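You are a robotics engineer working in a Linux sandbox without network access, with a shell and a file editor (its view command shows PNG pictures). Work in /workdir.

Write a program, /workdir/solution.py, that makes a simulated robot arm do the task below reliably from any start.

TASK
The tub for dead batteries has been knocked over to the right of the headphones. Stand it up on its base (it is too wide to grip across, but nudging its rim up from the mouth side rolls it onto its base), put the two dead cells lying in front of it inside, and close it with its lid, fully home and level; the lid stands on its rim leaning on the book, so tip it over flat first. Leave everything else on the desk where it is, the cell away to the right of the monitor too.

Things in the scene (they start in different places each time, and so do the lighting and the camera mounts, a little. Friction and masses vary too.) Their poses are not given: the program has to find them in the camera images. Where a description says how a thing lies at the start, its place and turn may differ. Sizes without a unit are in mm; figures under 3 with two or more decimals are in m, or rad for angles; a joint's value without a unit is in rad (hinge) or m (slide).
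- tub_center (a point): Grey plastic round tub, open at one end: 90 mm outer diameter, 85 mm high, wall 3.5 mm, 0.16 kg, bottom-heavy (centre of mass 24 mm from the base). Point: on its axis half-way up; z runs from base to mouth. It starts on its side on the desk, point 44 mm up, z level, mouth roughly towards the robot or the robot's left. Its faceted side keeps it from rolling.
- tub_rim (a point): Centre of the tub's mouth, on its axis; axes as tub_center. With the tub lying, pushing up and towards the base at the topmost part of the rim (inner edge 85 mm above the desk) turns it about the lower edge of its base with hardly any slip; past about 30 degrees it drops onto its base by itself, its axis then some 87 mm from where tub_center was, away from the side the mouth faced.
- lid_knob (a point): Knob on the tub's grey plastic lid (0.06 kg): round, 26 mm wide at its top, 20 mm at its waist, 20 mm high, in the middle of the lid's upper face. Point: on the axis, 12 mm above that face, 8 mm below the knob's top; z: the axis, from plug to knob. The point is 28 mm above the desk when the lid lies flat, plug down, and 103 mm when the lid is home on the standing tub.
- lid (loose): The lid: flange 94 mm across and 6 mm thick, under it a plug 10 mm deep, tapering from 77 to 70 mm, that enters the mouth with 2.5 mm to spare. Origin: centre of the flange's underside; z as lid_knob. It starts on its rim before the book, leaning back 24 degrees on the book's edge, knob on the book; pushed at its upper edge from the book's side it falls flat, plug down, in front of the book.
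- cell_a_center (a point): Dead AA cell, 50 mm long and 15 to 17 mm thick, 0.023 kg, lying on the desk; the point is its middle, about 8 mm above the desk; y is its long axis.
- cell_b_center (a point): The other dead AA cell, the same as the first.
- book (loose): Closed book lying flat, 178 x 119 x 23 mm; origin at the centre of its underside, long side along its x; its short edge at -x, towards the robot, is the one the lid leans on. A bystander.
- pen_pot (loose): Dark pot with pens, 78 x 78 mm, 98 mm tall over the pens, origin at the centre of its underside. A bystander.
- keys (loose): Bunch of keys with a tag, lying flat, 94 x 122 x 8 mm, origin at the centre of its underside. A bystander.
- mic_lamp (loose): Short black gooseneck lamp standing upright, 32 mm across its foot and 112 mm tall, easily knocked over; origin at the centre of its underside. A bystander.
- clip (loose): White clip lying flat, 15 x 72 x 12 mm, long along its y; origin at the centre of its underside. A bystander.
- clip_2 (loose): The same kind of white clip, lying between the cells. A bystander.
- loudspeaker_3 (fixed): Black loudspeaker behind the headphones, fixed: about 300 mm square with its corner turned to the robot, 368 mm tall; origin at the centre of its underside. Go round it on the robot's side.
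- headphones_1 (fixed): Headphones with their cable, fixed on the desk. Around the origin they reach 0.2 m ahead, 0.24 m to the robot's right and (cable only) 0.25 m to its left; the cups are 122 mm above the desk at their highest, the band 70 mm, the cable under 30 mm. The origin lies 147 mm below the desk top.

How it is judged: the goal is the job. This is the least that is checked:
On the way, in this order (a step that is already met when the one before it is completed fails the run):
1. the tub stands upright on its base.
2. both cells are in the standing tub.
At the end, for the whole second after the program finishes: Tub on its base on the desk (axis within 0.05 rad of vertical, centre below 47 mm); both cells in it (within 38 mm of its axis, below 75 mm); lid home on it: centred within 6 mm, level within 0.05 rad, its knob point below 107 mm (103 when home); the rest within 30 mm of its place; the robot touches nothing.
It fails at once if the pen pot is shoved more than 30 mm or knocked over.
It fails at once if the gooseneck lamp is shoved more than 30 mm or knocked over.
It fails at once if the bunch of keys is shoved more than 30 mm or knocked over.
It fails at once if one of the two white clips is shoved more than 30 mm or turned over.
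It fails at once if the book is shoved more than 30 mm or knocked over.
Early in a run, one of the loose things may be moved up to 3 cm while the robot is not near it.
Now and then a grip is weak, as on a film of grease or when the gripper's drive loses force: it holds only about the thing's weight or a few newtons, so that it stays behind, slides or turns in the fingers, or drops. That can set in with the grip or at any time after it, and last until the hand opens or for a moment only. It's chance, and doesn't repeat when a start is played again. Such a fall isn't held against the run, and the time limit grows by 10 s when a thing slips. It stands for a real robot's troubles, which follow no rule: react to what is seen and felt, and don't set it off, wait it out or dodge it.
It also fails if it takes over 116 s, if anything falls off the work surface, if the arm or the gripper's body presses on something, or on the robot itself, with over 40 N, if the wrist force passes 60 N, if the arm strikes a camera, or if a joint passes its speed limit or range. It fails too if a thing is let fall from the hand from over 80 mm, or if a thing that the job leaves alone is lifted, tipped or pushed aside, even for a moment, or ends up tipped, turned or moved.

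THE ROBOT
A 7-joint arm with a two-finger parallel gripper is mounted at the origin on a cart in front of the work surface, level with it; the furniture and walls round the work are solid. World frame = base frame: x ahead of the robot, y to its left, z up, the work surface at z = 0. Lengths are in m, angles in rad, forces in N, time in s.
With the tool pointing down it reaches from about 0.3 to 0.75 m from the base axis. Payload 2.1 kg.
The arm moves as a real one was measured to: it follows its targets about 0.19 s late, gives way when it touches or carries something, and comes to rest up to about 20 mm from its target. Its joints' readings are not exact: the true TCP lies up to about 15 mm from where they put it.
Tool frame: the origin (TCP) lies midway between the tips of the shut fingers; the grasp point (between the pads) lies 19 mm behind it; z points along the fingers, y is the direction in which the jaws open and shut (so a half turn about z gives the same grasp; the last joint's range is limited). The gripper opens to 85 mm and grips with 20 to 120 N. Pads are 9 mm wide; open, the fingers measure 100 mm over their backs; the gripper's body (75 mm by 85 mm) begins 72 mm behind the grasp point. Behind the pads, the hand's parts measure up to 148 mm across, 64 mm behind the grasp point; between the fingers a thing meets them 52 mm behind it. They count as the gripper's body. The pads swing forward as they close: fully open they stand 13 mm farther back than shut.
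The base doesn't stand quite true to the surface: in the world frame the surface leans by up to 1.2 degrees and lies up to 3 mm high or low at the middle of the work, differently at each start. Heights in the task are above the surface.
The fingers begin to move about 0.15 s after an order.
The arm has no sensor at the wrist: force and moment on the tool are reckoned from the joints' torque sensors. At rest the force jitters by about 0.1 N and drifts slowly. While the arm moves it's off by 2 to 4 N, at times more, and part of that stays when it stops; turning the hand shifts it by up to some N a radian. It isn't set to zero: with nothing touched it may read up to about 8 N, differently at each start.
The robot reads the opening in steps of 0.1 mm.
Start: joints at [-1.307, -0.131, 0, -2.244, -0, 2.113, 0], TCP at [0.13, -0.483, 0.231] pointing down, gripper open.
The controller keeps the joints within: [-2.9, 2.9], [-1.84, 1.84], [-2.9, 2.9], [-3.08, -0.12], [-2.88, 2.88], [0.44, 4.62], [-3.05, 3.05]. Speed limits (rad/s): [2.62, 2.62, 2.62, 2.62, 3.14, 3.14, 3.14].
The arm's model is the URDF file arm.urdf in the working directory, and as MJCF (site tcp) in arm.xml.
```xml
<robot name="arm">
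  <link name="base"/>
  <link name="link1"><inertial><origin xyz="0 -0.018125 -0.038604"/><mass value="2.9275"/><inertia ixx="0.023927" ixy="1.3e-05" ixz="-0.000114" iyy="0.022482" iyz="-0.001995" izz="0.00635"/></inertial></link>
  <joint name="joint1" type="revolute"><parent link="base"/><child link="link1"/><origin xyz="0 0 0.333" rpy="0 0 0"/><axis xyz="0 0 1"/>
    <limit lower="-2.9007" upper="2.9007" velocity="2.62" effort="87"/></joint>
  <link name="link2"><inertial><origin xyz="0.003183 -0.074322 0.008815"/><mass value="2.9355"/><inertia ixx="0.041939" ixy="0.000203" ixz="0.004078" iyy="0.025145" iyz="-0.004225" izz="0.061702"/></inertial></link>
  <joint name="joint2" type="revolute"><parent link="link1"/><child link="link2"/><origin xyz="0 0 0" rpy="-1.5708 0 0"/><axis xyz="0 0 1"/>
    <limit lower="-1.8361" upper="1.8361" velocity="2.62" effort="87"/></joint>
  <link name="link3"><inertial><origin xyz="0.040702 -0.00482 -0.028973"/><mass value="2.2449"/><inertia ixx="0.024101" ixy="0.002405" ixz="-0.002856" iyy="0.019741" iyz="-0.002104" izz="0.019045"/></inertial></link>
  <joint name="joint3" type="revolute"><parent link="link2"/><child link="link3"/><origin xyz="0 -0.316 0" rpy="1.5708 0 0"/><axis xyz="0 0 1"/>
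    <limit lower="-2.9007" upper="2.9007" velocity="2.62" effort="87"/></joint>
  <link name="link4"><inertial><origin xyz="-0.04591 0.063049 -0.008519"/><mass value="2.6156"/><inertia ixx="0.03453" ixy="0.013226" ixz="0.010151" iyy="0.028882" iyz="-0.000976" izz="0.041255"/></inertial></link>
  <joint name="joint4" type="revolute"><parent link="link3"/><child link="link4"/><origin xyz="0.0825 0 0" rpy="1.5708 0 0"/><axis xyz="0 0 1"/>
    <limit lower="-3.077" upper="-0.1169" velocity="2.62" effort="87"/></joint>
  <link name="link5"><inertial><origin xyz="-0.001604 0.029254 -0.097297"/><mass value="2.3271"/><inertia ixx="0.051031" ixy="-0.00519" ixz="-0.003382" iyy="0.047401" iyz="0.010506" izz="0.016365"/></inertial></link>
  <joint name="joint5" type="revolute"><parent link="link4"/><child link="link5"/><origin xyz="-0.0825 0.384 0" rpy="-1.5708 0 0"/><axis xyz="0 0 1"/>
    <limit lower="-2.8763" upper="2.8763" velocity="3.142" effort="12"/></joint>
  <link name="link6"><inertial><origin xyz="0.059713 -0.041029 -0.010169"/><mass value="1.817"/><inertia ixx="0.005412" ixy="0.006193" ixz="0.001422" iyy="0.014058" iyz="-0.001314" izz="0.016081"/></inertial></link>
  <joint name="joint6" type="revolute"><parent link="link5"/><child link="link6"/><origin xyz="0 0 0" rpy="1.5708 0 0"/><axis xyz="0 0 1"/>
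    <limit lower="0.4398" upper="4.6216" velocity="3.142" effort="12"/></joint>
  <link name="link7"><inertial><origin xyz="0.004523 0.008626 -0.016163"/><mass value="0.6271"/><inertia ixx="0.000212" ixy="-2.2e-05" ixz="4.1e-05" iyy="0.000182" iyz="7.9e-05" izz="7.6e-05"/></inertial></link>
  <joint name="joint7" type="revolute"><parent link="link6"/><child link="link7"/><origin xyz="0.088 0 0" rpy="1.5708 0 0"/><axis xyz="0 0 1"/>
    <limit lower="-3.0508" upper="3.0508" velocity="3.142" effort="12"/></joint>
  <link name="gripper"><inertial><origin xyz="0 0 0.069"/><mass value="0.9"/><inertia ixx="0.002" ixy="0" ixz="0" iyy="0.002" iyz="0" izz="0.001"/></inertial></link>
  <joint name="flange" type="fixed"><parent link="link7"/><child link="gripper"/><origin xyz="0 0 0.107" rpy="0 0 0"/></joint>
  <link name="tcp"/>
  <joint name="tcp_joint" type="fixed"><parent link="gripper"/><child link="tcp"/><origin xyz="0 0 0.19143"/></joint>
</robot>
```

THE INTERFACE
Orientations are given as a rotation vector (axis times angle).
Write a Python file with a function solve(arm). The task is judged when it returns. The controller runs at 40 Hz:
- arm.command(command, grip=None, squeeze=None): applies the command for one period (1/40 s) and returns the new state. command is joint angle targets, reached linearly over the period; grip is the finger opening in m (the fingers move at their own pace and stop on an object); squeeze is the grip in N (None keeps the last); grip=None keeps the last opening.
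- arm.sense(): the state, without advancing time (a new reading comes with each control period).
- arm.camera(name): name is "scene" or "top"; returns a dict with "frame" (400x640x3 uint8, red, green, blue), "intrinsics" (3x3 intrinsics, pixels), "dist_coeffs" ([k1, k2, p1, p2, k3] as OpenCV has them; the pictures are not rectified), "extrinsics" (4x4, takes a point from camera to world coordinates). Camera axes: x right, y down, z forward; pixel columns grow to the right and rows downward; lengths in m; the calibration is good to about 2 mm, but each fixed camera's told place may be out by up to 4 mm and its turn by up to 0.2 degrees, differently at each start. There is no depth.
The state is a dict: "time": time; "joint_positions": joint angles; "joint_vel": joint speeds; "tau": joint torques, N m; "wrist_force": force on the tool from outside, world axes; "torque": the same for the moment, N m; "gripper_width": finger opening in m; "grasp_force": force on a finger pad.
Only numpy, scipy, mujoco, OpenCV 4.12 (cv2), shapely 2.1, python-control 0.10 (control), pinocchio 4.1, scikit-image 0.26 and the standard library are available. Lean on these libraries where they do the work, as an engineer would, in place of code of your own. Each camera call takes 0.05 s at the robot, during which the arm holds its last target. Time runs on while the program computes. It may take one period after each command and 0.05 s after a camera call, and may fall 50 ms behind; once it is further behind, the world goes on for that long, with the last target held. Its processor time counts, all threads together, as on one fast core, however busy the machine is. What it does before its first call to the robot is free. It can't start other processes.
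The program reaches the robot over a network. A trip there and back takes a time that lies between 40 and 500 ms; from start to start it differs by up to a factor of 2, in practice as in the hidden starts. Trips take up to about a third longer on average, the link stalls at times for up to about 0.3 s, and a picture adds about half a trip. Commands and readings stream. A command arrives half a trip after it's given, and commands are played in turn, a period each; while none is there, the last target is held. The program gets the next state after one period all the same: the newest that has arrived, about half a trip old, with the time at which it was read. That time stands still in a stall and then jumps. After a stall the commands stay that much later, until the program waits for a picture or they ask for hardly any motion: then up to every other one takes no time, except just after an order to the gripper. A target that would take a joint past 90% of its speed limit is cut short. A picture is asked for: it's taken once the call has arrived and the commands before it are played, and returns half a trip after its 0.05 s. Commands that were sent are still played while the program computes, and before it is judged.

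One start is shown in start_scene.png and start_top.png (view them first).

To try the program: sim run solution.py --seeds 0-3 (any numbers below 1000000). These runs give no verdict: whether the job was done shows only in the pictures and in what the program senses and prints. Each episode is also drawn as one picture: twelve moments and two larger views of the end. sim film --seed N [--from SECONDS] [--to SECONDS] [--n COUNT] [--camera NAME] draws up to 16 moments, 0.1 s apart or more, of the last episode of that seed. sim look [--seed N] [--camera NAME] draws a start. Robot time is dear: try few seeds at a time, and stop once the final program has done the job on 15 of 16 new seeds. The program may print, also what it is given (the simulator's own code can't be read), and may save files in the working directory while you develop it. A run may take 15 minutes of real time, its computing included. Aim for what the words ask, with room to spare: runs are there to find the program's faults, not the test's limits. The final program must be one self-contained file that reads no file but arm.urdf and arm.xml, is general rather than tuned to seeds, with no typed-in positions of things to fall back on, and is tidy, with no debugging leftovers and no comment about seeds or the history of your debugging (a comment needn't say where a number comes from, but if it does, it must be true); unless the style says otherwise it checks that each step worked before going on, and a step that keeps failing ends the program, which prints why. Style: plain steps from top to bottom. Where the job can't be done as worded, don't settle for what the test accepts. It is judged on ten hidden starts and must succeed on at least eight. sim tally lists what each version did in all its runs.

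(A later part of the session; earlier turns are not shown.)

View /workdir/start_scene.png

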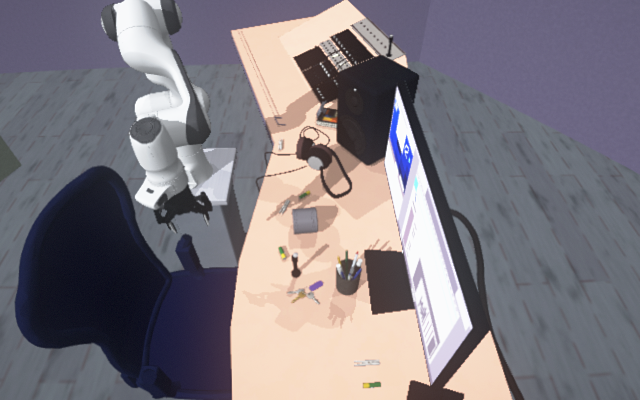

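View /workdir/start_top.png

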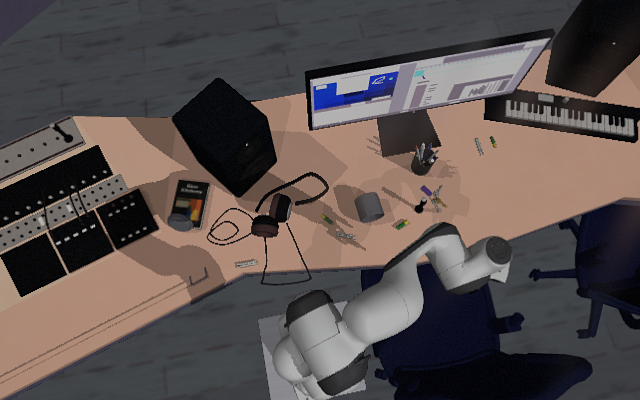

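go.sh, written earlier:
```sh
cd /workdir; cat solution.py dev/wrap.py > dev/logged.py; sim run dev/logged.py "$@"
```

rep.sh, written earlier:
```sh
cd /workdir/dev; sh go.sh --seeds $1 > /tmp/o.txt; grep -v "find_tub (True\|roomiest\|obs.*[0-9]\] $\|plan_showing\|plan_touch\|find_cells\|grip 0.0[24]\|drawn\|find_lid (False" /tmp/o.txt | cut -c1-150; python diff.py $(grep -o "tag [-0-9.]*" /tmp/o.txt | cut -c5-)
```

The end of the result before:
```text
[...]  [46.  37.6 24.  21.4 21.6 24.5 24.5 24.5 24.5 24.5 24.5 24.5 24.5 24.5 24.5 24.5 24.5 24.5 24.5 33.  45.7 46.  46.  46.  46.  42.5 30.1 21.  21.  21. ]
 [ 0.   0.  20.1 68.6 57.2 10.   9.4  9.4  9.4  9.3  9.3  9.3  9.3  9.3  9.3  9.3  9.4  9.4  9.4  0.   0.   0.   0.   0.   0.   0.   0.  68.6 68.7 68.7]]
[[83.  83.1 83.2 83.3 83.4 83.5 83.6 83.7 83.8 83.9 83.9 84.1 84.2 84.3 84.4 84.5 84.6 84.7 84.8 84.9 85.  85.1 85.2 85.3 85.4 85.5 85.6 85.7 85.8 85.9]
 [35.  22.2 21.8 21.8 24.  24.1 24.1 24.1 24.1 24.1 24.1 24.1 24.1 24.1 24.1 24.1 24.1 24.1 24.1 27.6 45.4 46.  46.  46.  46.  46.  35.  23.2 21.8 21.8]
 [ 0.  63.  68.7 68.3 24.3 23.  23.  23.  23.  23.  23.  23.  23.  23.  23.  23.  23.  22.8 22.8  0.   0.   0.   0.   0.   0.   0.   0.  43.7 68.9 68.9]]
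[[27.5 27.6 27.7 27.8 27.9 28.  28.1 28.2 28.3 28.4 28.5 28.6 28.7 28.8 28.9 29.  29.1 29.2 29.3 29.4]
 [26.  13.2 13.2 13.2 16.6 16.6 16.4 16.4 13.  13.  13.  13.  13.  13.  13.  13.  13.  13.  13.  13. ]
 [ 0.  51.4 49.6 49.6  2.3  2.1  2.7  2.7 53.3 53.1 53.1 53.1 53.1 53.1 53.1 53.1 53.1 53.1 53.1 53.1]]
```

```bash
cd /workdir && wc -l solution.py && sed -n 1,520p solution.py
```

```bash
cd /workdir && sed -n '521,$p' solution.py
```

```bash
cd /workdir/dev && cat ed.py rep.sh wrap.py inject.py go.sh; sim tally
```

```text
1002 solution.py
"""Stand the battery tub up, put the two dead cells in it and close it with its lid.

Lengths are in m and heights are above the desk. A hand pose is
[x, y, z, yaw, tilt about x, tilt about y] and a thing's pose is [x, y, z, yaw].
The job itself is solve(), at the end.
"""
from collections import deque

import cv2
import mujoco
import numpy as np
from scipy.ndimage import gaussian_filter1d, label, map_coordinates
from scipy.optimize import least_squares
from scipy.spatial import cKDTree
from scipy.spatial.transform import Rotation

cv2.setNumThreads(1)

DT = 1 / 40
TRAVEL_Z = 0.17                     # clears the headphones, the lamp and the pen pot
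LOOKOUT = (0.30, 0.09, TRAVEL_Z)    # from here the arm hides neither end of the desk
SIDE_LOOKOUT = (0.22, -0.38, TRAVEL_Z)      # and from here not its middle
REACH = 0.78
FARTHEST_X = 0.65                   # with the hand farther ahead, the wrist nears the monitor

TUB_R, TUB_H = 0.045, 0.085
TUB_LANDS = (0.085, 0.1, 0.115)     # from where it lay to where it stands, skid included
LID_R, FLANGE, PLUG, KNOB_H = 0.047, 0.006, 0.010, 0.020
LID_LEAN = np.radians(24)
CELL_R = 0.008
BAND_H, FLAT_H = 0.07, 0.014        # the headphones' band; clips, keys and cells


class Failed(Exception):
    """A step that cannot be done; the text says why."""


def unit(angle):
    return np.array([np.cos(angle), np.sin(angle), 0.0])


def up(height):
    return np.array([0.0, 0.0, height])


def wrap(angle, middle, period=2 * np.pi):
    """The equivalent of angle that lies nearest to middle."""
    return (angle - middle + period / 2) % period - period / 2 + middle


def turn(rotvec):
    return cv2.Rodrigues(np.asarray(rotvec, float))[0]


def hand_pose(point, yaw, tilt=(0.0, 0.0)):
    return np.r_[point, yaw, tilt[0], tilt[1]]


def raised(pose, height):
    return pose + np.r_[up(height), 0, 0, 0]


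def hand_axes(pose):
    return turn([pose[4], pose[5], 0]) @ turn(up(pose[3])) @ np.diag([1.0, -1.0, -1.0])


# ---------------------------------------------------------------- calibration

class Calibration:
    """Kalman estimate of the errors in the joint readings, desk plane and camera mounts."""

    JOINTS, DESK = slice(0, 7), slice(7, 10)
    CAMERAS = {"scene": slice(10, 16), "top": slice(16, 22)}
    MIDDLE = np.array([0.5, 0.0, 0.0])

    def __init__(self):
        self.model = mujoco.MjModel.from_xml_path("arm.xml")
        self.data = mujoco.MjData(self.model)
        mount = [0.0025] * 3 + [0.002] * 3
        self.x = np.zeros(22)
        self.cov = np.diag(np.square([0.006] * 7 + [0.01, 0.01, 0.002] + mount + mount))

    def to_desk(self, point, axes):
        roll, pitch, height = self.x[self.DESK]
        lean = turn([roll, pitch, 0])
        return lean @ (point - self.MIDDLE) + self.MIDDLE + up(height), lean @ axes

    def tcp(self, q):
        self.data.qpos[:] = q + self.x[self.JOINTS]
        mujoco.mj_kinematics(self.model, self.data)
        return self.to_desk(self.data.site_xpos[0], self.data.site_xmat[0].reshape(3, 3))

    def skeleton(self, q):
        """Points along the arm from the elbow to the TCP."""
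        tcp = self.tcp(q)[0]
        return np.vstack([self.data.xpos[4:], tcp])

    def jacobian(self):
        """At the joint angles last given to tcp()."""
        jac = np.zeros((6, 7))
        mujoco.mj_comPos(self.model, self.data)
        mujoco.mj_jacSite(self.model, self.data, jac[:3], jac[3:], 0)
        return jac

    def camera(self, name, extrinsics):
        error = self.x[self.CAMERAS[name]]
        return self.to_desk(extrinsics[:3, 3] + error[:3], turn(error[3:]) @ extrinsics[:3, :3])

    def observe(self, residual, sigma):
        """Take in that residual() should be zero. False if that is too far from belief."""
        x, r = self.x, np.atleast_1d(residual())
        slope = np.zeros((len(r), len(x)))
        for i, step in enumerate(np.eye(len(x)) * 1e-5):
            self.x = x + step
            slope[:, i] = (residual() - r) / 1e-5
        self.x = x
        weight = np.linalg.inv(slope @ self.cov @ slope.T + sigma ** 2 * np.eye(len(r)))
        if r @ weight @ r > 4.5 ** 2:
            return False
        gain = self.cov @ slope.T @ weight
        self.x = x - gain @ r
        self.cov = self.cov - gain @ slope @ self.cov
        return True


# ---------------------------------------------------------------- motion

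class Robot:
    """Hand moves, with the arm's joint friction and sag made up for."""

    JOINT_STIFFNESS = np.diag([40.0, 30, 50, 25, 35, 25, 10])
    HAND_STIFFNESS = np.diag([300.0] * 3 + [14.0] * 3)
    FRICTION = np.array([0.65, 0.8, 0.8, 0.65, 0.9, 0.85, 0.28])
    LAG = 18                        # periods from giving a target to reading it back

    def __init__(self, arm):
        self.cal = Calibration()
        self.arm = arm
        self.state = arm.sense()
        self.q = np.array(self.state["joint_positions"])
        point, axes = self.cal.tcp(self.q)
        self.pose = hand_pose(point, np.arctan2(axes[1, 0], axes[0, 0]))
        self.past = deque([self.q] * self.LAG, self.LAG)
        self.slip = np.zeros(7)     # share of each joint's friction that is pushed against
        self.trim = np.zeros(7)     # integral of the tracking error
        self.opening, self.squeeze = 0.085, 40

    @property
    def point(self):
        return self.cal.tcp(self.state["joint_positions"])[0]

    @property
    def width(self):
        return self.state["gripper_width"]

    @property
    def force(self):
        return np.array(self.state["wrist_force"])

    def empty(self):
        return self.width < 0.008

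    def weak(self):
        return self.state["grasp_force"] < 0.4 * self.squeeze

    def joints_for(self, pose, q):
        axes = hand_axes(pose)
        for _ in range(20):
            point, now = self.cal.tcp(q)
            error = np.r_[pose[:3] - point, Rotation.from_matrix(axes @ now.T).as_rotvec(), -q[2]]
            if np.abs(error).max() < 5e-5:
                low, high = self.cal.model.jnt_range.T
                if np.all((low + 0.05 < q) & (q < high - 0.05)):
                    return q
                break
            jac = np.vstack([self.cal.jacobian(), np.eye(7)[2]])
            q = q + np.linalg.solve(jac.T @ jac + 1e-5 * np.eye(7), jac.T @ error)
        raise Failed(f"the hand cannot reach {np.round(pose[:3], 3)}")

    def step(self, pose, correct=True):
        """One control period towards pose; correct=False while in contact."""
        q = self.joints_for(pose, self.q)
        if correct:
            error = self.past[0] - self.state["joint_positions"]
            calm = 1 / (1 + (np.abs(np.ptp(self.past, axis=0)).max() / 0.025) ** 2)
            self.trim = np.clip(self.trim + calm * 0.9 * DT * error, -0.04, 0.04)
            self.slip += calm * np.clip(500 * error, -2.5, 2.5) * DT
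        self.slip = np.clip(self.slip + np.clip((q - self.q) / 0.002, -0.5, 0.5), -1, 1)
        jac = self.cal.jacobian()
        stiffness = self.JOINT_STIFFNESS + jac.T @ self.HAND_STIFFNESS @ jac
        torque = 0.65 * self.FRICTION * self.slip + 2.5 * jac[2]
        target = q + self.trim + np.linalg.solve(stiffness, torque)
        self.q, self.pose = q, np.array(pose)
        self.past.append(q)
        self.state = self.arm.command(target, grip=self.opening, squeeze=self.squeeze)

    def wait(self, seconds, correct=True):
        for _ in range(round(seconds / DT)):
            self.step(self.pose, correct)

    def settle(self, within=0.002, patience=2.0):
        """Wait until the hand rests at the x and y it was sent to."""
        for n in range(round(patience / DT)):
            self.step(self.pose)
            resting = np.abs(self.state["joint_vel"]).max() < 0.03
            if n > 8 and resting and np.linalg.norm(self.point[:2] - self.pose[:2]) < within:
                return

    def follow(self, path, seconds, stop=lambda: False):
        """Run smoothly through path(0..1). False if stop() cut it short."""
        for t in np.linspace(0, 1, round(seconds / DT) + 1)[1:]:
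            self.step(path(t - np.sin(2 * np.pi * t) / (2 * np.pi) * 0.8))
            if stop():
                return False
        return True

    def move(self, goal, speed=0.45, stop=lambda: False, bow=0.0):
        """Go to goal on a line, whose middle is bowed this far towards the robot's side."""
        start = self.pose
        swing = np.arctan2(goal[1], goal[0]) - np.arctan2(start[1], start[0])
        twist = swing - (goal[3] - start[3])
        seconds = 0.3 + max(np.linalg.norm(goal[:3] - start[:3]) / speed, abs(swing) / 1.0,
                            abs(twist) / 1.5, np.linalg.norm(goal[4:] - start[4:]) / 0.5)
        aside = np.array([-bow, 0, 0, 0, 0, 0])
        return self.follow(lambda s: start + s * (goal - start) + np.sin(np.pi * s) * aside,
                           seconds, stop)

    def rise(self, speed=0.25, stop=lambda: False):
        if self.pose[2] > TRAVEL_Z - 0.005:
            return True
        return self.move(np.r_[self.pose[:2], TRAVEL_Z, self.pose[3:]], speed, stop)

    def go_over(self, pose, stop=lambda: False):
        """Rise and cross to above pose. Long ways swing clear of the loudspeaker."""
        bow = 0.25 * max(abs(pose[1] - self.pose[1]) - 0.5, 0)
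        return (self.rise(stop=stop)
                and self.move(np.r_[pose[:2], TRAVEL_Z, pose[3:]], stop=stop, bow=bow))

    def lower(self, pose, speed=0.15):
        """Go down to pose from above it. False, and backed off, if something is in the way."""
        free = self.force[2]
        if self.move(pose, speed, stop=lambda: self.force[2] - free > 12):
            return True
        self.move(np.r_[self.point + up(0.005), self.pose[3:]])
        return False

    def feel_down(self, lowest, push=4.0):
        """Sink until the hand is held up. Returns the joint readings there, or None."""
        forces = []
        while self.pose[2] > lowest - 0.025:
            self.step(raised(self.pose, -0.03 * DT), correct=False)
            forces.append(self.force[2])
            if len(forces) > 12 and min(forces[-3:]) > np.median(forces[:self.LAG]) + push:
                sinking = self.cal.jacobian()[2] @ self.state["joint_vel"]
                if sinking > -0.008:
                    return np.array(self.state["joint_positions"])
        return None

    def ease_off(self, gap):
        """Stop pressing down and hover this far above what was touched."""
        start, touched = self.pose, self.point[2]
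        for s in np.linspace(0, 1, 7)[1:]:
            self.step(raised(start, s * (touched + gap - start[2])), correct=False)
        for n in range(30):
            self.step(self.pose, correct=n > self.LAG)
            if n > 5 and self.point[2] > touched + gap / 3:
                return

    def grip(self, opening):
        """Move the fingers and wait until they stop."""
        self.opening = opening
        widths = []
        while len(widths) < 80:
            self.step(self.pose, correct=False)
            widths.append((self.state["time"], self.width))
            earlier = [w for t, w in widths if t < self.state["time"] - 0.1]
            if self.state["time"] > widths[0][0] + 0.55 and abs(earlier[-1] - self.width) < 0.0005:
                return

    def picture(self, name):
        shot = self.arm.camera(name)
        self.state = self.arm.sense()
        return Picture(name, shot, self.cal, self.state["joint_positions"])

    def look(self, lookout=LOOKOUT):
        """Get out of the way and take a picture with each camera."""
        self.go_over(hand_pose(lookout, np.clip(self.pose[3], -2.0, 0.5)))
        self.wait(0.15)
        return self.picture("top"), self.picture("scene")


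# ---------------------------------------------------------------- pictures

def disc(radius):
    return cv2.getStructuringElement(cv2.MORPH_ELLIPSE, (2 * radius + 1,) * 2)


def desk_grid(step):
    """Points on the part of the desk plane that the arm can work on."""
    x, y = np.meshgrid(np.arange(0.22, 0.73, step), np.arange(-0.62, 0.58, step), indexing="ij")
    return np.dstack([x, y, np.zeros_like(x)])


def sample(image, pixels):
    return map_coordinates(image, [pixels[..., 1], pixels[..., 0]], np.float32, 1, "nearest")


class Picture:
    """A camera picture, sorted into desk, grey and cell-coloured pixels.

    Green minus blue, over brightness, is about the same on the lit and the shaded desk;
    it is lower on grey and white things and higher on the green and yellow cells.
    """

    GREY_HUE = {"top": -0.06, "scene": -0.03}      # the scene camera shows the desk paler

    def __init__(self, name, shot, cal, q):
        self.name, self.cal, self.q = name, cal, np.array(q)
        self.intrinsics = np.array(shot["intrinsics"], float)
        self.distortion = np.array(shot["dist_coeffs"], float)
        self.extrinsics = np.array(shot["extrinsics"], float)
        frame = shot["frame"].astype(np.float32)
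        columns, rows = self.project(desk_grid(0.015).reshape(-1, 3)).astype(int).T
        colours = frame[rows.clip(0, len(frame) - 1), columns.clip(0, frame.shape[1] - 1)]
        colours = colours[np.argsort(colours.sum(1))]
        black = np.median(colours[:len(colours) // 25], axis=0)
        desk = np.median(colours[len(colours) // 2:], axis=0) - black
        red, green, blue = (frame[..., i] - black[i] for i in range(3))
        self.light = (red + green + blue) / desk.sum()
        self.warmth = (green - blue) / desk.mean()
        self.greenness = (green - red) / desk.mean()
        tint = self.warmth - self.light * (desk[1] - desk[2]) / desk.mean()
        hue = cv2.GaussianBlur(tint, (0, 0), 0.7) / (self.light.clip(0) + 0.05)
        neutral = hue < self.GREY_HUE[name]
        self.desk = ~neutral & (hue < 0.12) & (self.light > 0.36)
        self.grey = neutral & (self.light > 0.2) & (self.light < 0.95)
        self.cell = (hue > 0.2) & (self.light > 0.15)

    def project(self, points):
        origin, axes = self.cal.camera(self.name, self.extrinsics)
        local = (points - origin) @ axes
        flat = local[..., :2] / local[..., 2:]
        r2 = np.sum(flat ** 2, axis=-1, keepdims=True)
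        flat = flat * (1 + r2 * (self.distortion[0] + r2 * self.distortion[1]))
        return flat * np.diag(self.intrinsics)[:2] + self.intrinsics[:2, 2]

    def locate(self, pixels, height):
        """The points at this height that are seen at these pixels."""
        origin, axes = self.cal.camera(self.name, self.extrinsics)
        flat = cv2.undistortPoints(np.reshape(pixels, (-1, 1, 2)).astype(float),
                                   self.intrinsics, self.distortion)[:, 0]
        rays = np.c_[flat, np.ones(len(flat))] @ axes.T
        points = origin + rays * (height - origin[2]) / rays[:, 2:]
        return points.reshape(np.shape(pixels)[:-1] + (3,))

    def things(self):
        """Mask of what stands on the desk: holes in it that are too small to be the floor."""
        wide = cv2.distanceTransform(np.uint8(~self.desk), cv2.DIST_L2, 5) > 21
        return ~self.desk & (cv2.distanceTransform(np.uint8(~wide), cv2.DIST_L2, 5) > 25)

    def arm(self):
        """Mask of where the arm may be."""
        mask = np.zeros(self.desk.shape, np.uint8)
        cv2.polylines(mask, [np.int32(self.project(self.cal.skeleton(self.q)))], False, 1, 56)
        return mask > 0

    def bare(self, points):
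        """How many pixels of bare desk lie around each of these points."""
        desk = cv2.medianBlur(np.uint8(self.desk), 3) & np.uint8(~self.grey)
        return sample(cv2.distanceTransform(desk, cv2.DIST_L2, 5), self.project(points))


# ---------------------------------------------------------------- finding the things

def round_body(rings, pitch=0.0):
    """Points on (radius, place along the axis) rings, the axis tipped from z towards x."""
    a = np.linspace(0, 2 * np.pi, 40, endpoint=False)
    points = np.vstack([np.c_[r * np.cos(a), r * np.sin(a), np.full(40, z)] for r, z in rings])
    return points @ turn([0, pitch, 0]).T


TUB_RINGS = [(TUB_R, -TUB_H / 2), (TUB_R, TUB_H / 2)]
LID_RINGS = [(0.035, -PLUG), (LID_R, 0.0), (LID_R, FLANGE)]
TUB_STANDING = round_body(TUB_RINGS)
TUB_LYING = round_body(TUB_RINGS, np.pi / 2)                # yaw points out of the mouth
CELL = round_body([(CELL_R, -0.025), (CELL_R, 0.025)], np.pi / 2)
LID_FLAT = round_body(LID_RINGS)
LID_HELD = round_body(LID_RINGS)
LID_LEANING = round_body(LID_RINGS, np.pi / 2 + LID_LEAN)   # yaw points to the book
LID_LEANING_Z = LID_R * np.cos(LID_LEAN) + FLANGE * np.sin(LID_LEAN)
MIN_EDGES = 18


def image_of(picture, body, pose):
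    return picture.project(body @ turn(up(pose[3])).T + pose[:3])


def mask_for(picture, body):
    """The pixels that may belong to the body. Upright walls and the hand's shade look black."""
    return ~picture.desk if body is TUB_STANDING or body is LID_HELD else picture.grey


def slide(picture, body, pose, reach, mask=None):
    """Slide the body's silhouette up to reach pixels to where it fits best: score and pose."""
    mask = mask_for(picture, body) if mask is None else mask
    pixels = image_of(picture, body, pose)
    corner = np.floor(pixels.min(0)).astype(int) - 4
    columns, rows = np.ceil(pixels.max(0)).astype(int) + 5 - corner
    inside = np.zeros((rows, columns), np.float32)
    cv2.fillConvexPoly(inside, cv2.convexHull(np.int32((pixels - corner) * 16)), 1, shift=4)
    template = (2 * inside - cv2.dilate(inside, disc(3))) / inside.sum()
    middle = corner + (np.array([columns, rows]) - 1) / 2
    window = cv2.getRectSubPix(np.float32(mask), (columns + 2 * reach, rows + 2 * reach),
                               tuple(middle))
    _, score, _, best = cv2.minMaxLoc(cv2.matchTemplate(window, template, cv2.TM_CCORR))
    centre = picture.project(pose[:3]) + np.array(best) - reach
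    return score, np.r_[picture.locate(centre, pose[2]), pose[3]]


def find_edges(picture, body, pose):
    """Where grey meets desk near the body's outline.

    Returns the body points on that outline, the outline's normals and the edge pixels.
    """
    pixels = image_of(picture, body, pose)
    hull = cv2.convexHull(np.float32(pixels), returnPoints=False)[:, 0]
    hull = np.r_[hull, hull[0]]
    along = np.r_[0, np.cumsum(np.linalg.norm(np.diff(pixels[hull], axis=0), axis=1))]
    stations = np.arange(0, along[-1], 1.0)
    points = np.array([np.interp(stations, along, c) for c in body[hull].T]).T
    outline = image_of(picture, points, pose)
    tangent = np.roll(outline, -1, 0) - np.roll(outline, 1, 0)
    normal = tangent[:, ::-1] * [1, -1] / np.linalg.norm(tangent, axis=1, keepdims=True)
    offsets = np.arange(-3, 3.01, 0.25)
    profile = sample(picture.warmth, outline[:, None] + offsets[:, None] * normal[:, None])
    slope = gaussian_filter1d(gaussian_filter1d(profile, 1.0, axis=0, mode="wrap"), 2.5, order=1)
    peak = np.maximum(slope - 0.7 * slope.max(1, keepdims=True), 0) + 1e-12
    edge = outline + (peak @ offsets / peak.sum(1))[:, None] * normal
    good = ((sample(mask_for(picture, body), edge - 1.8 * normal) > 0.6)
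            & (sample(picture.desk, edge + 1.8 * normal) > 0.6))
    return points[good], normal[good], edge[good]


def fit_outline(picture, body, pose, turning=False):
    """Refine x, y (and yaw, if turning) on the edges. Also returns how many edge pixels agree."""
    for _ in range(3):
        points, normal, edge = find_edges(picture, body, pose)
        if len(points) < MIN_EDGES:
            return 0, pose

        def moved(change, pose=pose):
            return pose + [change[0] / 300, change[1] / 300, 0, turning * change[2] / 10]

        def misfit(change):
            gap = np.sum((edge - image_of(picture, points, moved(change))) * normal, axis=1)
            return np.r_[gap - change[3], 0.3 * change[:3], 2 * change[3]]

        fit = least_squares(misfit, np.zeros(4), loss="soft_l1", f_scale=0.4,
                            ftol=1e-3, max_nfev=6)
        pose = moved(fit.x)
    return np.sum(np.abs(fit.fun[:len(points)]) < 0.5), pose


def grey_spot(top, height, allowed):
    """The middle of the most solid grey patch on the desk, among the allowed points."""
    grid = desk_grid(0.005) + up(height)
    grey = sample(top.grey & top.things() & ~top.arm(), top.project(grid))
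    solid = cv2.GaussianBlur(grey, (0, 0), 5) * allowed(grid)
    return grid.reshape(-1, 3)[solid.argmax()]


def find_body(top, scene, lies):
    """Which of the (body, rough place, yaws) ways to lie is seen, if any, and the pose."""
    fits = []
    for body, place, yaws in lies:
        score, pose = max((slide(top, body, np.r_[place, yaw], 11) for yaw in np.radians(yaws)),
                          key=lambda fit: fit[0])
        in_top, pose = fit_outline(top, body, pose, turning=len(yaws) > 1)
        scene_score, other = slide(scene, body, pose, 5)
        in_scene, other = fit_outline(scene, body, other)
        worth = score + scene_score + (in_top + in_scene) / 100
        if score > 0.55 and worth > 1.25:
            fits.append((worth, in_scene, body, pose, other))
    if not fits:
        return None, None
    _, in_scene, body, pose, other = max(fits, key=lambda fit: fit[0])
    if in_scene > 1.5 * MIN_EDGES and body is not LID_LEANING:
        # Both cameras must put it in the same place, which brings their mounts into line.
        height, top_pixel, scene_pixel = pose[2], top.project(pose[:3]), scene.project(other[:3])
        top.cal.observe(
            lambda: (top.locate(top_pixel, height) - scene.locate(scene_pixel, height))[:2], 0.0012)
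        pose[:3] = top.locate(top_pixel, height)
    return body, pose


def find_tub(top, scene, lying_near=None, standing_near=None):
    """Whether the tub stands, and its pose. With no hint it is sought right of the headphones."""
    if lying_near is None:
        lying_near = standing_near = grey_spot(top, TUB_R, lambda p: p[..., 1] < -0.1)
    lies = [(TUB_LYING, np.r_[lying_near[:2], 0.044], range(70, 211, 10)),
            (TUB_STANDING, np.r_[standing_near[:2], TUB_H / 2], [0])]
    body, pose = find_body(top, scene, lies)
    if body is None:
        raise Failed("the tub is not to be seen")
    return body is TUB_STANDING, pose


def find_lid(top, scene, tub):
    """Whether the lid lies flat on the desk, and its pose (None if it is not seen there)."""
    spot = grey_spot(top, 0.03, lambda p: np.linalg.norm(p - tub[:3], axis=-1) > 0.085)
    lies = [(LID_FLAT, np.r_[spot[:2], PLUG], [0]),
            (LID_LEANING, np.r_[spot[:2], LID_LEANING_Z], range(-40, 31, 10))]
    body, pose = find_body(top, scene, lies)
    return body is LID_FLAT, pose


def find_lid_on_tub(top, tub):
    """The pose of the lid's evenly lit face over the tub's mouth, or None."""
    mouth = np.r_[tub[:2], TUB_H + 0.003, 0]
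    face = np.percentile(sample(top.light, image_of(top, 0.6 * LID_FLAT, mouth)), 70)
```

```text
    score, pose = slide(top, LID_FLAT, mouth, 8, top.grey & (np.abs(top.light / face - 1) < 0.2))
    return fit_outline(top, LID_FLAT, pose)[1] if score > 0.6 else None


def find_cells(picture, tub):
    """Poses of the cells that lie within reach and outside the tub, yaw along the cell."""
    count, labels, stats, _ = cv2.connectedComponentsWithStats(np.uint8(picture.cell))
    tub_outline = cv2.convexHull(np.float32(image_of(picture, TUB_STANDING, tub)))
    cells = []
    for index in range(1, count):
        left, top, columns, rows, area = stats[index]
        if not 15 < area < 130:
            continue
        window = np.s_[max(top - 4, 0):top + rows + 4, max(left - 4, 0):left + columns + 4]
        blob = np.uint8(labels[window] == index)
        around = cv2.dilate(blob, disc(4)) > cv2.dilate(blob, disc(2))
        pixels = np.argwhere(blob)[:, ::-1] + [window[1].start, window[0].start]
        points = picture.locate(pixels, CELL_R)
        centre = points.mean(0)
        spread, axes = np.linalg.eigh(np.cov(points[:, :2].T))
        width, length = np.sqrt(12 * spread.clip(0))
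        if (0.03 < length < 0.07 and 0.007 < width < 0.03
                and np.linalg.norm(centre) < REACH
                and np.mean(picture.greenness[window][blob > 0] > 0.04) > 0.3
                and picture.desk[window][around].mean() > 0.45
                and cv2.pointPolygonTest(tub_outline, tuple(pixels.mean(0)), False) < 0):
            cells.append(np.r_[centre, np.arctan2(axes[1, 1], axes[0, 1])])
    return cells


# ---------------------------------------------------------------- keeping clear

def height_limits(top):
    """For each pixel of the top picture, how tall the thing seen there can be (0 on the desk)."""
    things = np.uint8(top.things() & ~(top.arm() & top.grey))
    thick = cv2.dilate(cv2.erode(np.uint8(~top.desk), disc(4)), disc(6))
    dark = np.uint8((top.light < 0.3) & ~top.cell)
    # Thin dark shapes are the lamp or, if long, the headphones' band and cable.
    thin = dark & ~thick
    _, labels, stats, _ = cv2.connectedComponentsWithStats(thin)
    band = thin & (np.hypot(stats[:, 2], stats[:, 3]) > 35)[labels]
    lamp = cv2.dilate(cv2.erode(thin & ~band, disc(1)), disc(7))
    return things * np.select([thick | lamp > 0, cv2.dilate(band, disc(2)) > 0],
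                              [TRAVEL_Z, BAND_H], FLAT_H).astype(np.float32)


def obstacles(top, scene, near, radius, but=None):
    """Points around near at which both cameras see something, other than the body but there."""
    limits = height_limits(top)
    if but is not None:
        outline = cv2.convexHull(np.int32(image_of(top, but, near) * 16))
        cv2.fillConvexPoly(limits, outline, 0, shift=4)
        cv2.polylines(limits, [outline], True, 0, thickness=4, shift=4)
    across = np.arange(-radius, radius, 0.004)
    grid = np.stack(np.meshgrid(near[0] + across, near[1] + across,
                                np.arange(0.004, 0.15, 0.008)), axis=-1)
    columns, rows = np.moveaxis(np.rint(top.project(grid)).astype(int), -1, 0)
    limit = limits[rows, columns]
    filled = grid[..., 2] < limit
    # The white clips hardly show in the scene picture, so flat things rest on the top one.
    filled[filled] = ((sample(scene.desk & (scene.light > 0.5), scene.project(grid[filled])) < 0.5)
                      | (limit[filled] < 2 * FLAT_H))
    pieces = label(filled, np.ones((3, 3, 3)))[0]
    grounded = filled & np.isin(pieces, pieces[:, :, 0])
    return cKDTree(np.vstack([grid[grounded], up(-1.0)]))


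def hand_surface(opening):
    """Points on the outside of the fingers, knuckles and body, in the tool frame."""
    finger = opening / 2
    stations = np.array([(0.000, 0.0045, finger + 0.0065), (0.020, 0.008, finger + 0.011),
                         (0.042, 0.012, finger + 0.016), (0.050, 0.014, finger + 0.030),
                         (0.080, 0.018, finger / 3 + 0.063), (0.100, 0.020, finger / 3 + 0.063), (0.125, 0.020, 0.05)])
    points = []
    for back in np.arange(0, 0.126, 0.008):
        x, y = (np.interp(back, stations[:, 0], stations[:, i]) for i in (1, 2))
        points += [(i * x, j * y, -back) for i in (-1, 1) for j in (-1, -0.6, 0.6, 1)]
    points += [(0.04 * np.cos(a), 0.043 * np.sin(a), -0.091) for a in np.arange(0, 6.2, 0.5)]
    return np.array(points)


def clearance(tree, surface, pose, enough):
    """Distance from the hand to the obstacles, at pose and on the way down to it."""
    points = surface @ hand_axes(pose).T + pose[:3]
    points = np.vstack([points, points + up(0.02), points + up(0.05)])
    return min(tree.query(points, distance_upper_bound=enough)[0].min(), enough)


def plan_cell_grasp(top, scene, cell):
    """The pose and opening nearest to upright, central and wide that have room around them."""
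    along, tree = unit(cell[3]), obstacles(top, scene, cell, 0.12, CELL)
    yaw = wrap(cell[3], np.arctan2(cell[1], cell[0]) - 0.6, np.pi)
    twists = {0.042: (0, -0.25, 0.25, -0.5, 0.5), 0.034: (0, -0.25, 0.25), 0.028: (0,)}
    surfaces = {opening: hand_surface(opening) for opening in twists}
    options = [(0.3 * (0.042 - opening) + 0.25 * abs(shift) + 0.012 * abs(twist)
                + 0.02 * abs(pitch) + 0.03 * abs(roll), opening, shift, twist, pitch, roll)
               for opening in twists for twist in twists[opening] for shift in (0, -0.01, 0.01)
               for pitch in (0, -0.3, 0.3) for roll in (0, -0.1, 0.1, -0.2, 0.2)]
    best_worth, best, enough = -1.0, None, 0.015
    for cost, opening, shift, twist, pitch, roll in sorted(options):
        if enough - cost <= best_worth:
            break
        tilt = roll * along + pitch * unit(cell[3] + np.pi / 2)
        pose = hand_pose(cell[:3] + shift * along - up(0.005), yaw + twist, tilt)
        room = clearance(tree, surfaces[opening], pose, enough)
        if room > 0.003 and room - cost > best_worth:
            best_worth, best = room - cost, (pose, opening)
    if best is None:
        raise Failed("there is no room for the fingers around a cell")
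    return best


def plan_tub_shift(top, scene, tub):
    """How far to slide the lying tub mouth first, so that it will land clear of everything."""
    tree, mouth = obstacles(top, scene, tub, 0.2, TUB_LYING), unit(tub[3])
    footprints = cKDTree(tree.data[tree.data[:, 2] < 0.022, :2])
    worth = {}
    for shift in np.arange(0, 0.091, 0.005):
        ahead = tub[:3] + (shift + TUB_H / 2) * mouth
        lip = ahead + np.outer(np.linspace(-0.03, 0.03, 7), unit(tub[3] + np.pi / 2))
        fingers = ahead + 0.02 * mouth + up(0.02)
        if shift > 0 and min(footprints.query(lip[:, :2])[0].min(), tree.query(fingers)[0]) < 0.018:
            break
        landing = tub[:2] + np.outer(shift - np.array(TUB_LANDS), mouth[:2])
        room = min(footprints.query(landing)[0].min() - TUB_R, FARTHEST_X + 0.02 - landing[-1, 0])
        if shift == 0 and room > 0.009:
            return 0.0
        worth[shift] = min(room, 0.02) - 0.1 * shift
    return max(worth, key=worth.get)


def nearest_first(spots, near, tried):
    """The spots close to near, leaving out those close to one already tried."""
    for spot in tried:
        spots = spots[np.linalg.norm(spots[:, :2] - spot[:2], axis=1) > 0.04]
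    distance = np.linalg.norm(spots[:, :2] - near[:2], axis=1)
    return spots[np.argsort(distance)[:np.sum(distance < 0.2)]]


def plan_showing(scene, near, tried):
    """A pose close to near in which the scene camera sees the fingertips against bare desk."""
    spots = desk_grid(0.015).reshape(-1, 3) + up(TRAVEL_Z)
    spots = nearest_first(spots[(spots[:, 0] < 0.56) & (scene.bare(spots) > 9)], near, tried)
    if not len(spots):
        raise Failed("there is no bare desk to see the fingertips against")
    return hand_pose(spots[0], -np.pi / 2)


def plan_touch(top, scene, near, tried):
    """A pose on bare desk, close to near, with room for the shut hand."""
    tree, surface = obstacles(top, scene, near, 0.27), hand_surface(0.0)
    spots = desk_grid(0.015).reshape(-1, 3)
    for spot in nearest_first(spots[(spots[:, 0] < 0.6) & (top.bare(spots) > 11)], near, tried):
        for yaw in (-1.6, -2.2, -2.8, -1.0):
            if clearance(tree, surface, hand_pose(spot, yaw), 0.025) >= 0.025:
                return hand_pose(spot, yaw)
    raise Failed("there is no bare spot on the desk to touch")


def roomiest_yaw(top, scene, point, opening, yaws):
    """The first of the yaws with room for the hand at point, on or in the tub or lid."""
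    points = obstacles(top, scene, point, 0.12).data
    tree = cKDTree(points[np.linalg.norm(points[:, :2] - point[:2], axis=1) > 0.065])
    surface = hand_surface(opening)
    return max(yaws, key=lambda yaw: clearance(tree, surface, hand_pose(point, yaw), 0.02))


# ---------------------------------------------------------------- the steps

FINGERTIPS = np.array([(i * x, j * y, -back) for i in (-1, 1) for j in (-1, 1)
                       for back, x, y in ((0.002, 0.003, 0.003), (0.03, 0.006, 0.011))])


def find_fingertips(scene, point, axes):
    """The pixel of the TCP of the shut hand, which should be near point; None if unclear."""
    zoom, half = 4, 16
    expected = scene.project(point)
    steps = np.arange(-half * zoom, half * zoom + 1) / zoom
    pixels = expected + np.dstack(np.meshgrid(steps, steps))
    finger = -sample(scene.warmth, pixels)
    reach = 7 * zoom
    outline = (scene.project(FINGERTIPS @ axes.T + point) - expected + half) * zoom - reach
    template = np.zeros(np.array(finger.shape) - 2 * reach, np.float32)
    cv2.fillConvexPoly(template, cv2.convexHull(np.int32(outline * 16)), 1, shift=4)
    template = cv2.GaussianBlur(template, (0, 0), 0.7 * zoom)
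    middle = (half - 7) * zoom
    part = np.s_[middle - 4 * zoom:middle + 3 * zoom, middle - 5 * zoom:middle + 5 * zoom]
    finger = finger[part[0].start:part[0].stop + 2 * reach, part[1].start:part[1].stop + 2 * reach]
    _, score, _, best = cv2.minMaxLoc(
        cv2.matchTemplate(np.float32(finger), template[part], cv2.TM_CCOEFF_NORMED))
    return expected + (np.array(best) - reach) / zoom if score > 0.7 else None


def touch(robot, height, margin):
    """Feel for a surface expected at this height and calibrate on it. False if it is not met."""
    q = robot.feel_down(height - margin)
    return q is not None and robot.cal.observe(lambda: robot.cal.tcp(q)[0][2] - height, 0.001)


def tries(count, why):
    """Loop count times; if the loop is not left by then, the job has failed."""
    yield from range(count)
    raise Failed(why)


def calibrate_by_sight(robot, pictures, near):
    """Show the shut fingertips to the scene camera, to learn where the hand truly is."""
    robot.opening, tried = 0.0, []
    for _ in tries(3, "the fingertips could not be made out"):
        pose = plan_showing(pictures[1], near, tried)
        tried.append(pose)
        robot.go_over(pose)
        robot.wait(0.6)
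        scene = robot.picture("scene")
        pixel = find_fingertips(scene, *robot.cal.tcp(scene.q))
        if pixel is not None and robot.cal.observe(
                lambda: scene.project(robot.cal.tcp(scene.q)[0]) - pixel, 0.3):
            return


def calibrate_by_touch(robot, pictures, near):
    """Touch the desk, to learn the hand's true height."""
    robot.opening, tried = 0.0, []
    for _ in tries(3, "the desk could not be felt"):
        pose = plan_touch(*pictures, near, tried)
        tried.append(pose)
        robot.go_over(pose)
        robot.wait(0.1)
        if robot.lower(raised(pose, 0.025), 0.2) and touch(robot, 0.0, 0.015):
            return


def slide_tub(robot, tub, shift):
    """Push the lying tub mouth first, with two fingertips against its base."""
    mouth = unit(tub[3])
    base = np.r_[tub[:2], 0.06] - (TUB_H / 2 + 0.0045) * mouth
    yaw, tilt = wrap(tub[3], -1.8, np.pi), -0.13 * unit(tub[3] + np.pi / 2)
    behind = hand_pose(base - 0.012 * mouth, yaw, tilt)
    robot.opening = 0.03
    robot.go_over(behind)
    robot.settle(0.003, 1.0)
    if robot.lower(behind):
        robot.move(hand_pose(base + shift * mouth, yaw, tilt), 0.06)
        robot.move(hand_pose(base + (shift - 0.01) * mouth, yaw, tilt))


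def roll_tub_upright(robot, tub):
    """Lift the top of the rim along its arc about the base's lower edge until the tub drops."""
    mouth, lean = unit(tub[3]), 0.25
    pivot = np.r_[tub[:2], 0] - mouth * TUB_H / 2
    fingers = -np.sin(lean) * mouth - up(np.cos(lean))
    yaw, tilt = wrap(tub[3], -1.2, np.pi), lean * unit(tub[3] + np.pi / 2)

    def on_rim(s):
        angle = np.pi / 4 + s * np.radians(41)
        rim = pivot + np.hypot(TUB_H, TUB_H) * (np.cos(angle) * mouth + up(np.sin(angle)))
        depth = 0.022 - 0.009 * s
        return hand_pose(rim + depth * fingers + 0.007 * mouth, yaw, tilt)

    before = on_rim(0) + np.r_[0.016 * mouth, 0, 0, 0]
    robot.opening = 0.0
    robot.go_over(before)
    robot.wait(0.2)
    if robot.lower(before):
        robot.settle(0.004, 1.0)
        robot.move(on_rim(0), 0.06)
        robot.follow(on_rim, 2.0)
        robot.wait(0.4)


def lift(robot, opening):
    """Grip and rise; a grip that feels weak is set down and taken anew. True if it holds."""
    grasp = robot.pose
    robot.grip(0.0)
    if robot.width < 0.03 and not robot.rise(stop=robot.weak):
        robot.wait(0.4, correct=False)
        if robot.weak() and not robot.empty():
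            robot.lower(grasp)
            robot.wait(0.3, correct=False)
            robot.grip(opening)
            robot.grip(0.0)
    if robot.width >= 0.03:
        robot.grip(opening + 0.005)
        return False
    return not robot.empty()


def put_cell_in_tub(robot, pictures, cell, tub, side):
    """Lay the cell to one side of the tub's middle. True if it was held until over the tub."""
    grasp, opening = plan_cell_grasp(*pictures, cell)
    # These yaws keep the wrist's bulge away from the monitor.
    middle = np.r_[tub[:2], 0.044]
    yaw = roomiest_yaw(*pictures, middle, opening, (-1.6, -2.1, -1.1, -2.6, -3.0))
    inside = hand_pose(middle + side * 0.008 * unit(yaw + np.pi / 2), yaw)

    robot.opening, robot.squeeze = opening, 50
    robot.go_over(grasp)
    robot.wait(0.2)
    if not robot.lower(raised(grasp, 0.022)):
        return False
    robot.settle(opening / 14, 2.0)
    low_finger = abs(hand_axes(grasp)[2, 1]) * (opening / 2 + 0.005) - 0.001
    if not touch(robot, low_finger, 0.008):
        return False
    robot.ease_off(0.0035)
    if not lift(robot, opening):
        return False
    if not robot.go_over(inside, stop=robot.empty):
        return np.linalg.norm(robot.point[:2] - tub[:2]) < TUB_R
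    robot.move(np.r_[inside[:2], 0.125, inside[3:]], 0.2)
    robot.settle(0.004, 1.0)
    if not robot.lower(inside, 0.12) and robot.point[2] > TUB_H - 0.015:
        raise Failed("the cell does not go into the tub")
    robot.wait(0.2)
    robot.grip(robot.width + 0.01)
    return True


def tip_lid_over(robot, lid):
    """Draw the lid's upper edge away from the book until it falls flat."""
    back = unit(lid[3])
    edge = lid[:3] * [1, 1, 0] + back * (LID_R * np.sin(LID_LEAN) + FLANGE)
    behind = hand_pose(edge + 0.022 * back + up(0.071), lid[3])
    robot.opening = 0.014
    robot.go_over(behind)
    robot.wait(0.2)
    if robot.lower(behind):
        robot.settle(0.004, 1.0)
        robot.move(hand_pose(edge - 0.056 * back + up(0.078), lid[3]), 0.05)
        robot.wait(0.3)


def pick_up_lid(robot, pictures, lid):
    """Grip the knob with the fingertips just above the lid's face. True if it is held."""
    opening, face = 0.046, np.r_[lid[:2], lid[2] + FLANGE]
    # At yaw 0 the jaws close along y, where the pictures are least sure, and centre the knob.
    grasp = hand_pose(face, roomiest_yaw(*pictures, face, opening, (0.0, -0.8, 0.8, -1.6)))
    robot.opening, robot.squeeze = opening, 70
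    robot.go_over(grasp)
    robot.wait(0.2)
    if not robot.lower(raised(grasp, KNOB_H + 0.006)):
        return False
    robot.settle(0.002)
    if robot.feel_down(face[2] - 0.008) is None:
        return False
    robot.ease_off(0.002)
    return lift(robot, opening)


def put_lid_on_tub(robot, tub):
    """Carry the lid over, see how it sits in the hand, and press it into the mouth."""
    # This yaw keeps the wrist's bulge away from the monitor and out of the picture.
    over = hand_pose(np.r_[tub[:2], TRAVEL_Z], -3.1)
    if not robot.go_over(over, stop=robot.empty):
        return False
    robot.wait(0.6)
    scene = robot.picture("scene")
    if robot.empty():
        return False
    hand = robot.point
    edges, held = fit_outline(scene, LID_HELD, np.r_[hand - up(FLANGE + 0.001), 0])
    if edges >= MIN_EDGES:
        over[:2] -= np.clip(held[:2] - hand[:2], [-0.01, -0.0035], [0.01, 0.0035])

    seated = TUB_H + FLANGE
    for aside in (0.0, 0.005, -0.005):
        robot.move(hand_pose([over[0], over[1] + aside, seated + PLUG + 0.012], over[3]), 0.12)
        robot.settle(0.002, 2.5)
        robot.feel_down(seated - 0.005, push=6.0)
        if robot.empty() or robot.point[2] < seated + 0.0045:
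            break
        robot.ease_off(0.004)
    dropped = robot.empty()
    robot.ease_off(0.0)
    robot.grip(0.046)
    return not dropped


def lid_is_home(robot):
    """Press on the knob with the shut fingers and compare its height with that at home."""
    home = TUB_H + FLANGE + KNOB_H
    robot.move(np.r_[robot.pose[:2], home + 0.024, robot.pose[3:]], 0.15)
    robot.wait(0.1)
    robot.grip(0.0)
    q = robot.feel_down(home - 0.005, push=6.0)
    return q is not None and abs(robot.cal.tcp(q)[0][2] - home) < 0.003


def look_again(robot, tub):
    """New pictures, and the pose in them of the tub, which must still stand."""
    pictures = robot.look()
    standing, tub = find_tub(*pictures, tub, tub)
    if not standing:
        raise Failed("the tub has fallen over")
    return pictures, tub


def search_cells(robot, pictures, tub):
    """The cells left on the desk and the pictures they are in, looking behind the arm if need be."""
    cells = find_cells(pictures[0], tub) or find_cells(pictures[1], tub)
    if not cells:
        pictures = robot.look(SIDE_LOOKOUT)
        cells = find_cells(pictures[0], tub)
    if not cells:
        raise Failed("a cell is not to be seen within reach")
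    return pictures, cells


def search_lid(robot, pictures, tub):
    """As find_lid, with the pictures it is in; also looks on the tub and behind the arm."""
    flat, lid = find_lid(*pictures, tub)
    if lid is None:
        flat, lid = True, find_lid_on_tub(pictures[0], tub)
    if lid is None:
        pictures = robot.look(SIDE_LOOKOUT)
        flat, lid = find_lid(*pictures, tub)
    if lid is None:
        raise Failed("the lid is not to be seen")
    return pictures, flat, lid


def do_job(robot):
    # Learn where the hand truly is, close to the tub.
    pictures = robot.look()
    standing, tub = find_tub(*pictures)
    calibrate_by_sight(robot, pictures, tub)
    calibrate_by_touch(robot, pictures, tub)

    # Stand the tub up, first sliding it away from anything that it would land on.
    pictures = robot.look()
    standing, tub = find_tub(*pictures)
    for _ in tries(5, "the tub would not stand up"):
        shift = plan_tub_shift(*pictures, tub)
        if shift > 0.007:
            slide_tub(robot, tub, shift)
            tub[:3] += shift * unit(tub[3])
        else:
            roll_tub_upright(robot, tub)
        pictures = robot.look()
        standing, tub = find_tub(*pictures, tub, tub[:3] - TUB_LANDS[1] * unit(tub[3]))
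        if standing:
            break

    # Put both cells in.
    delivered = 0
    for _ in tries(6, "the cells could not be put in the tub"):
        pictures, cells = search_cells(robot, pictures, tub)
        delivered += put_cell_in_tub(robot, pictures, cells[0], tub, 1 if delivered else -1)
        pictures, tub = look_again(robot, tub)
        if delivered >= 2 and not find_cells(pictures[0], tub):
            break

    # Learn where the hand truly is at the other end of the desk, and tip the lid over flat.
    pictures, flat, lid = search_lid(robot, pictures, tub)
    calibrate_by_sight(robot, pictures, lid[:3] - 0.06 * unit(lid[3]))
    for _ in tries(4, "the lid would not fall flat"):
        pictures, flat, lid = search_lid(robot, pictures, tub)
        if flat:
            break
        tip_lid_over(robot, lid)
        pictures, tub = look_again(robot, tub)

    # Close the tub and draw back.
    for _ in tries(4, "the lid could not be put home on the tub"):
        if pick_up_lid(robot, pictures, lid) and put_lid_on_tub(robot, tub) and lid_is_home(robot):
            break
        pictures, tub = look_again(robot, tub)
        pictures, flat, lid = search_lid(robot, pictures, tub)
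        if not flat:
            raise Failed("the lid has not landed flat")
    robot.rise()
    robot.wait(0.4)


def solve(arm):
    robot = Robot(arm)
    try:
        do_job(robot)
    except Failed as reason:
        print(f"Stopped: {reason}.")
    else:
        print("Done: the tub stands, with both cells in it and the lid home.")
```

```text
def rep(*pairs,f='/workdir/solution.py'):
    s=open(f).read()
    for a,b in zip(pairs[::2],pairs[1::2]):
        assert s.count(a)==1,(s.count(a),a)
        s=s.replace(a,b)
    open(f,'w').write(s)
def between(a,b,new,f='/workdir/solution.py'):
    s=open(f).read();i=s.index(a);j=s.index(b,i) if b else len(s)
    open(f,'w').write(s[:i]+new+s[j:])
cd /workdir/dev; sh go.sh --seeds $1 > /tmp/o.txt; grep -v "find_tub (True\|roomiest\|obs.*[0-9]\] $\|plan_showing\|plan_touch\|find_cells\|grip 0.0[24]\|drawn\|find_lid (False" /tmp/o.txt | cut -c1-150; python diff.py $(grep -o "tag [-0-9.]*" /tmp/o.txt | cut -c5-)

# ---- logging wrapper (development only)
import pickle as _pk, traceback as _tb
np.set_printoptions(precision=4,suppress=True,linewidth=200)
_L={'steps':[],'pics':[],'ev':[]};_R=[None]
def _say(*a):
    m=f"{_R[0].state['time']:6.1f} "+' '.join(str(x) for x in a);_L['ev'].append(m);print(m)
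def _wrapf(name,fmt=lambda r,a:r):
    f=globals()[name]
    def g(*a,**k):
        r=f(*a,**k);_say(name,fmt(r,a));return r
    globals()[name]=g
for _n in('find_tub','find_lid','find_cells','plan_cell_grasp','plan_touch','plan_tub_shift','slide_tub','lift','find_lid_on_tub','plan_showing','roomiest_yaw','put_cell_in_tub','pick_up_lid','put_lid_on_tub','lid_is_home','roll_tub_upright','tip_lid_over'):_wrapf(_n)
_wrapf('find_fingertips',lambda r,a:None if r is None else r-a[0].project(a[1]))
_fo=fit_outline
def fit_outline(p,b,pose,turning=False):
    r=_fo(p,b,pose,turning)
    if b is LID_HELD:_say('held lid',r[0],(r[1][:3]-_R[0].point)*1e3)
    return r
_ob=Calibration.observe
def _obs(s,res,sig):
    r0=np.atleast_1d(res());ok=_ob(s,res,sig);_say('  obs',np.round(r0*(1e3 if sig<.1 else 1),1),'->',np.round(np.atleast_1d(res())*(1e3 if sig<.1 else 1),1),'' if ok else 'REJECTED');return ok
Calibration.observe=_obs
_i=Robot.__init__;_s=Robot.step;_p=Robot.picture;_se=Robot.settle;_fd=Robot.feel_down;_g=Robot.grip
def _init(s,arm):_R[0]=s;_i(s,arm)
def _step(s,pose,correct=True):
    _s(s,pose,correct);_L['steps'].append((s.pose,s.state,s.cal.x,s.opening))
def _pic(s,name):
    shot=s.arm.camera(name);s.state=s.arm.sense();_L['pics'].append((name,shot,s.state,s.cal.x));return Picture(name,shot,s.cal,s.state['joint_positions'])
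def _settle(s,*a,**k):
    t=s.state['time'];_se(s,*a,**k);_say('  settle %.1fs'%(s.state['time']-t),np.round((s.point-s.pose[:3])*1e3,1))
def _feel(s,*a,**k):
    q=_fd(s,*a,**k);_say('  feel',None if q is None else np.round(s.cal.tcp(q)[0]*1e3,1),np.round((s.point-s.pose[:3])*1e3,1));return q
def _grip(s,o):_g(s,o);_say('  grip',o,s.width,round(s.state['grasp_force'],1),'z',round(s.point[2]*1e3,1))
Robot.__init__=_init;Robot.step=_step;Robot.picture=_pic;Robot.settle=_settle;Robot.feel_down=_feel;Robot.grip=_grip
_solve=solve
def solve(arm):
    try:_solve(arm)
    except Exception:_tb.print_exc(file=__import__('sys').stdout)
    _say('END');_R[0].look()
    tag='%.4f'%_L['pics'][0][1]['extrinsics'][0][3];print('tag',tag,'cal',_R[0].cal.x[:10])
    _pk.dump(_L,open(f'/workdir/data/run_{tag}.pkl','wb'));open(f'/workdir/data/run_{tag}.txt','w').write('\n'.join(_L['ev']))

# ---- fault injection (development only): let go for a moment on the way
class _Drop:
    def __init__(s,arm):s.a=arm;s.n=0;s.done=set()
    def sense(s):return s.a.sense()
    def camera(s,n):return s.a.camera(n)
    def command(s,q,grip=None,squeeze=None):
        r=_R[0];k='lid' if r.squeeze==70 else 'cell'
        if grip==0 and r.state['grasp_force']>30 and k not in s.done:
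            key=round(_L['pics'][0][1]['extrinsics'][0][3],4);y=PLAN.get(key,{}).get(k)
            if y is not None and y(r.pose):s.done.add(k);s.n=10;_say('INJECT',k,r.pose[:3])
        if s.n>0:
            s.n-=1;grip=.022 if k=='cell' else .029
            return s.a.command(q,grip=grip,squeeze=squeeze)
        return s.a.command(q,grip=grip,squeeze=squeeze)
PLAN={-0.0114:dict(cell=lambda p:p[2]>.08,lid=lambda p:p[1]<-.2),
      0.0175:dict(cell=lambda p:p[2]>.169 and p[0]>.38,lid=lambda p:p[2]>.1),
      -0.0425:dict(lid=lambda p:p[1]<0 and p[2]<.15),
      -0.0310:dict(lid=lambda p:p[1]<.25)}
_solve2=solve
def solve(arm):_solve2(_Drop(arm))
cd /workdir; cat solution.py dev/wrap.py > dev/logged.py; sim run dev/logged.py "$@"
version 1, dev/cap.py: 8 runs, on seeds 0-7; peak wrist force 0 N, highest fall 0 mm, largest shift of a thing to be left alone 0 mm
version 2, dev/ex1.py: 1 runs, on seeds 0; peak wrist force 1 N, highest fall 0 mm, largest shift of a thing to be left alone 0 mm
version 3, dev/cap.py: 12 runs, on seeds 8-19; peak wrist force 0 N, highest fall 0 mm, largest shift of a thing to be left alone 0 mm
version 4, dev/logged.py: 1 runs, on seeds 0; peak wrist force 15 N, highest fall 20 mm, largest shift of a thing to be left alone 0 mm
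version 5, dev/logged.py: 2 runs, on seeds 0-1; peak wrist force 19 N, highest fall 19 mm, largest shift of a thing to be left alone 0 mm
version 6, dev/logged.py: 3 runs, on seeds 2-4; peak wrist force 16 N, highest fall 22 mm, largest shift of a thing to be left alone 13 mm
version 7, dev/logged.py: 3 runs, on seeds 2,4,9; peak wrist force 18 N, highest fall 21 mm, largest shift of a thing to be left alone 0 mm
version 8, dev/logged.py: 4 runs, on seeds 4-7; peak wrist force 18 N, highest fall 25 mm, largest shift of a thing to be left alone 0 mm
version 9, dev/logged.py: 4 runs, on seeds 0-3; peak wrist force 22 N, highest fall 117 mm, largest shift of a thing to be left alone 37 mm
The program as it stands hasn't run.
```

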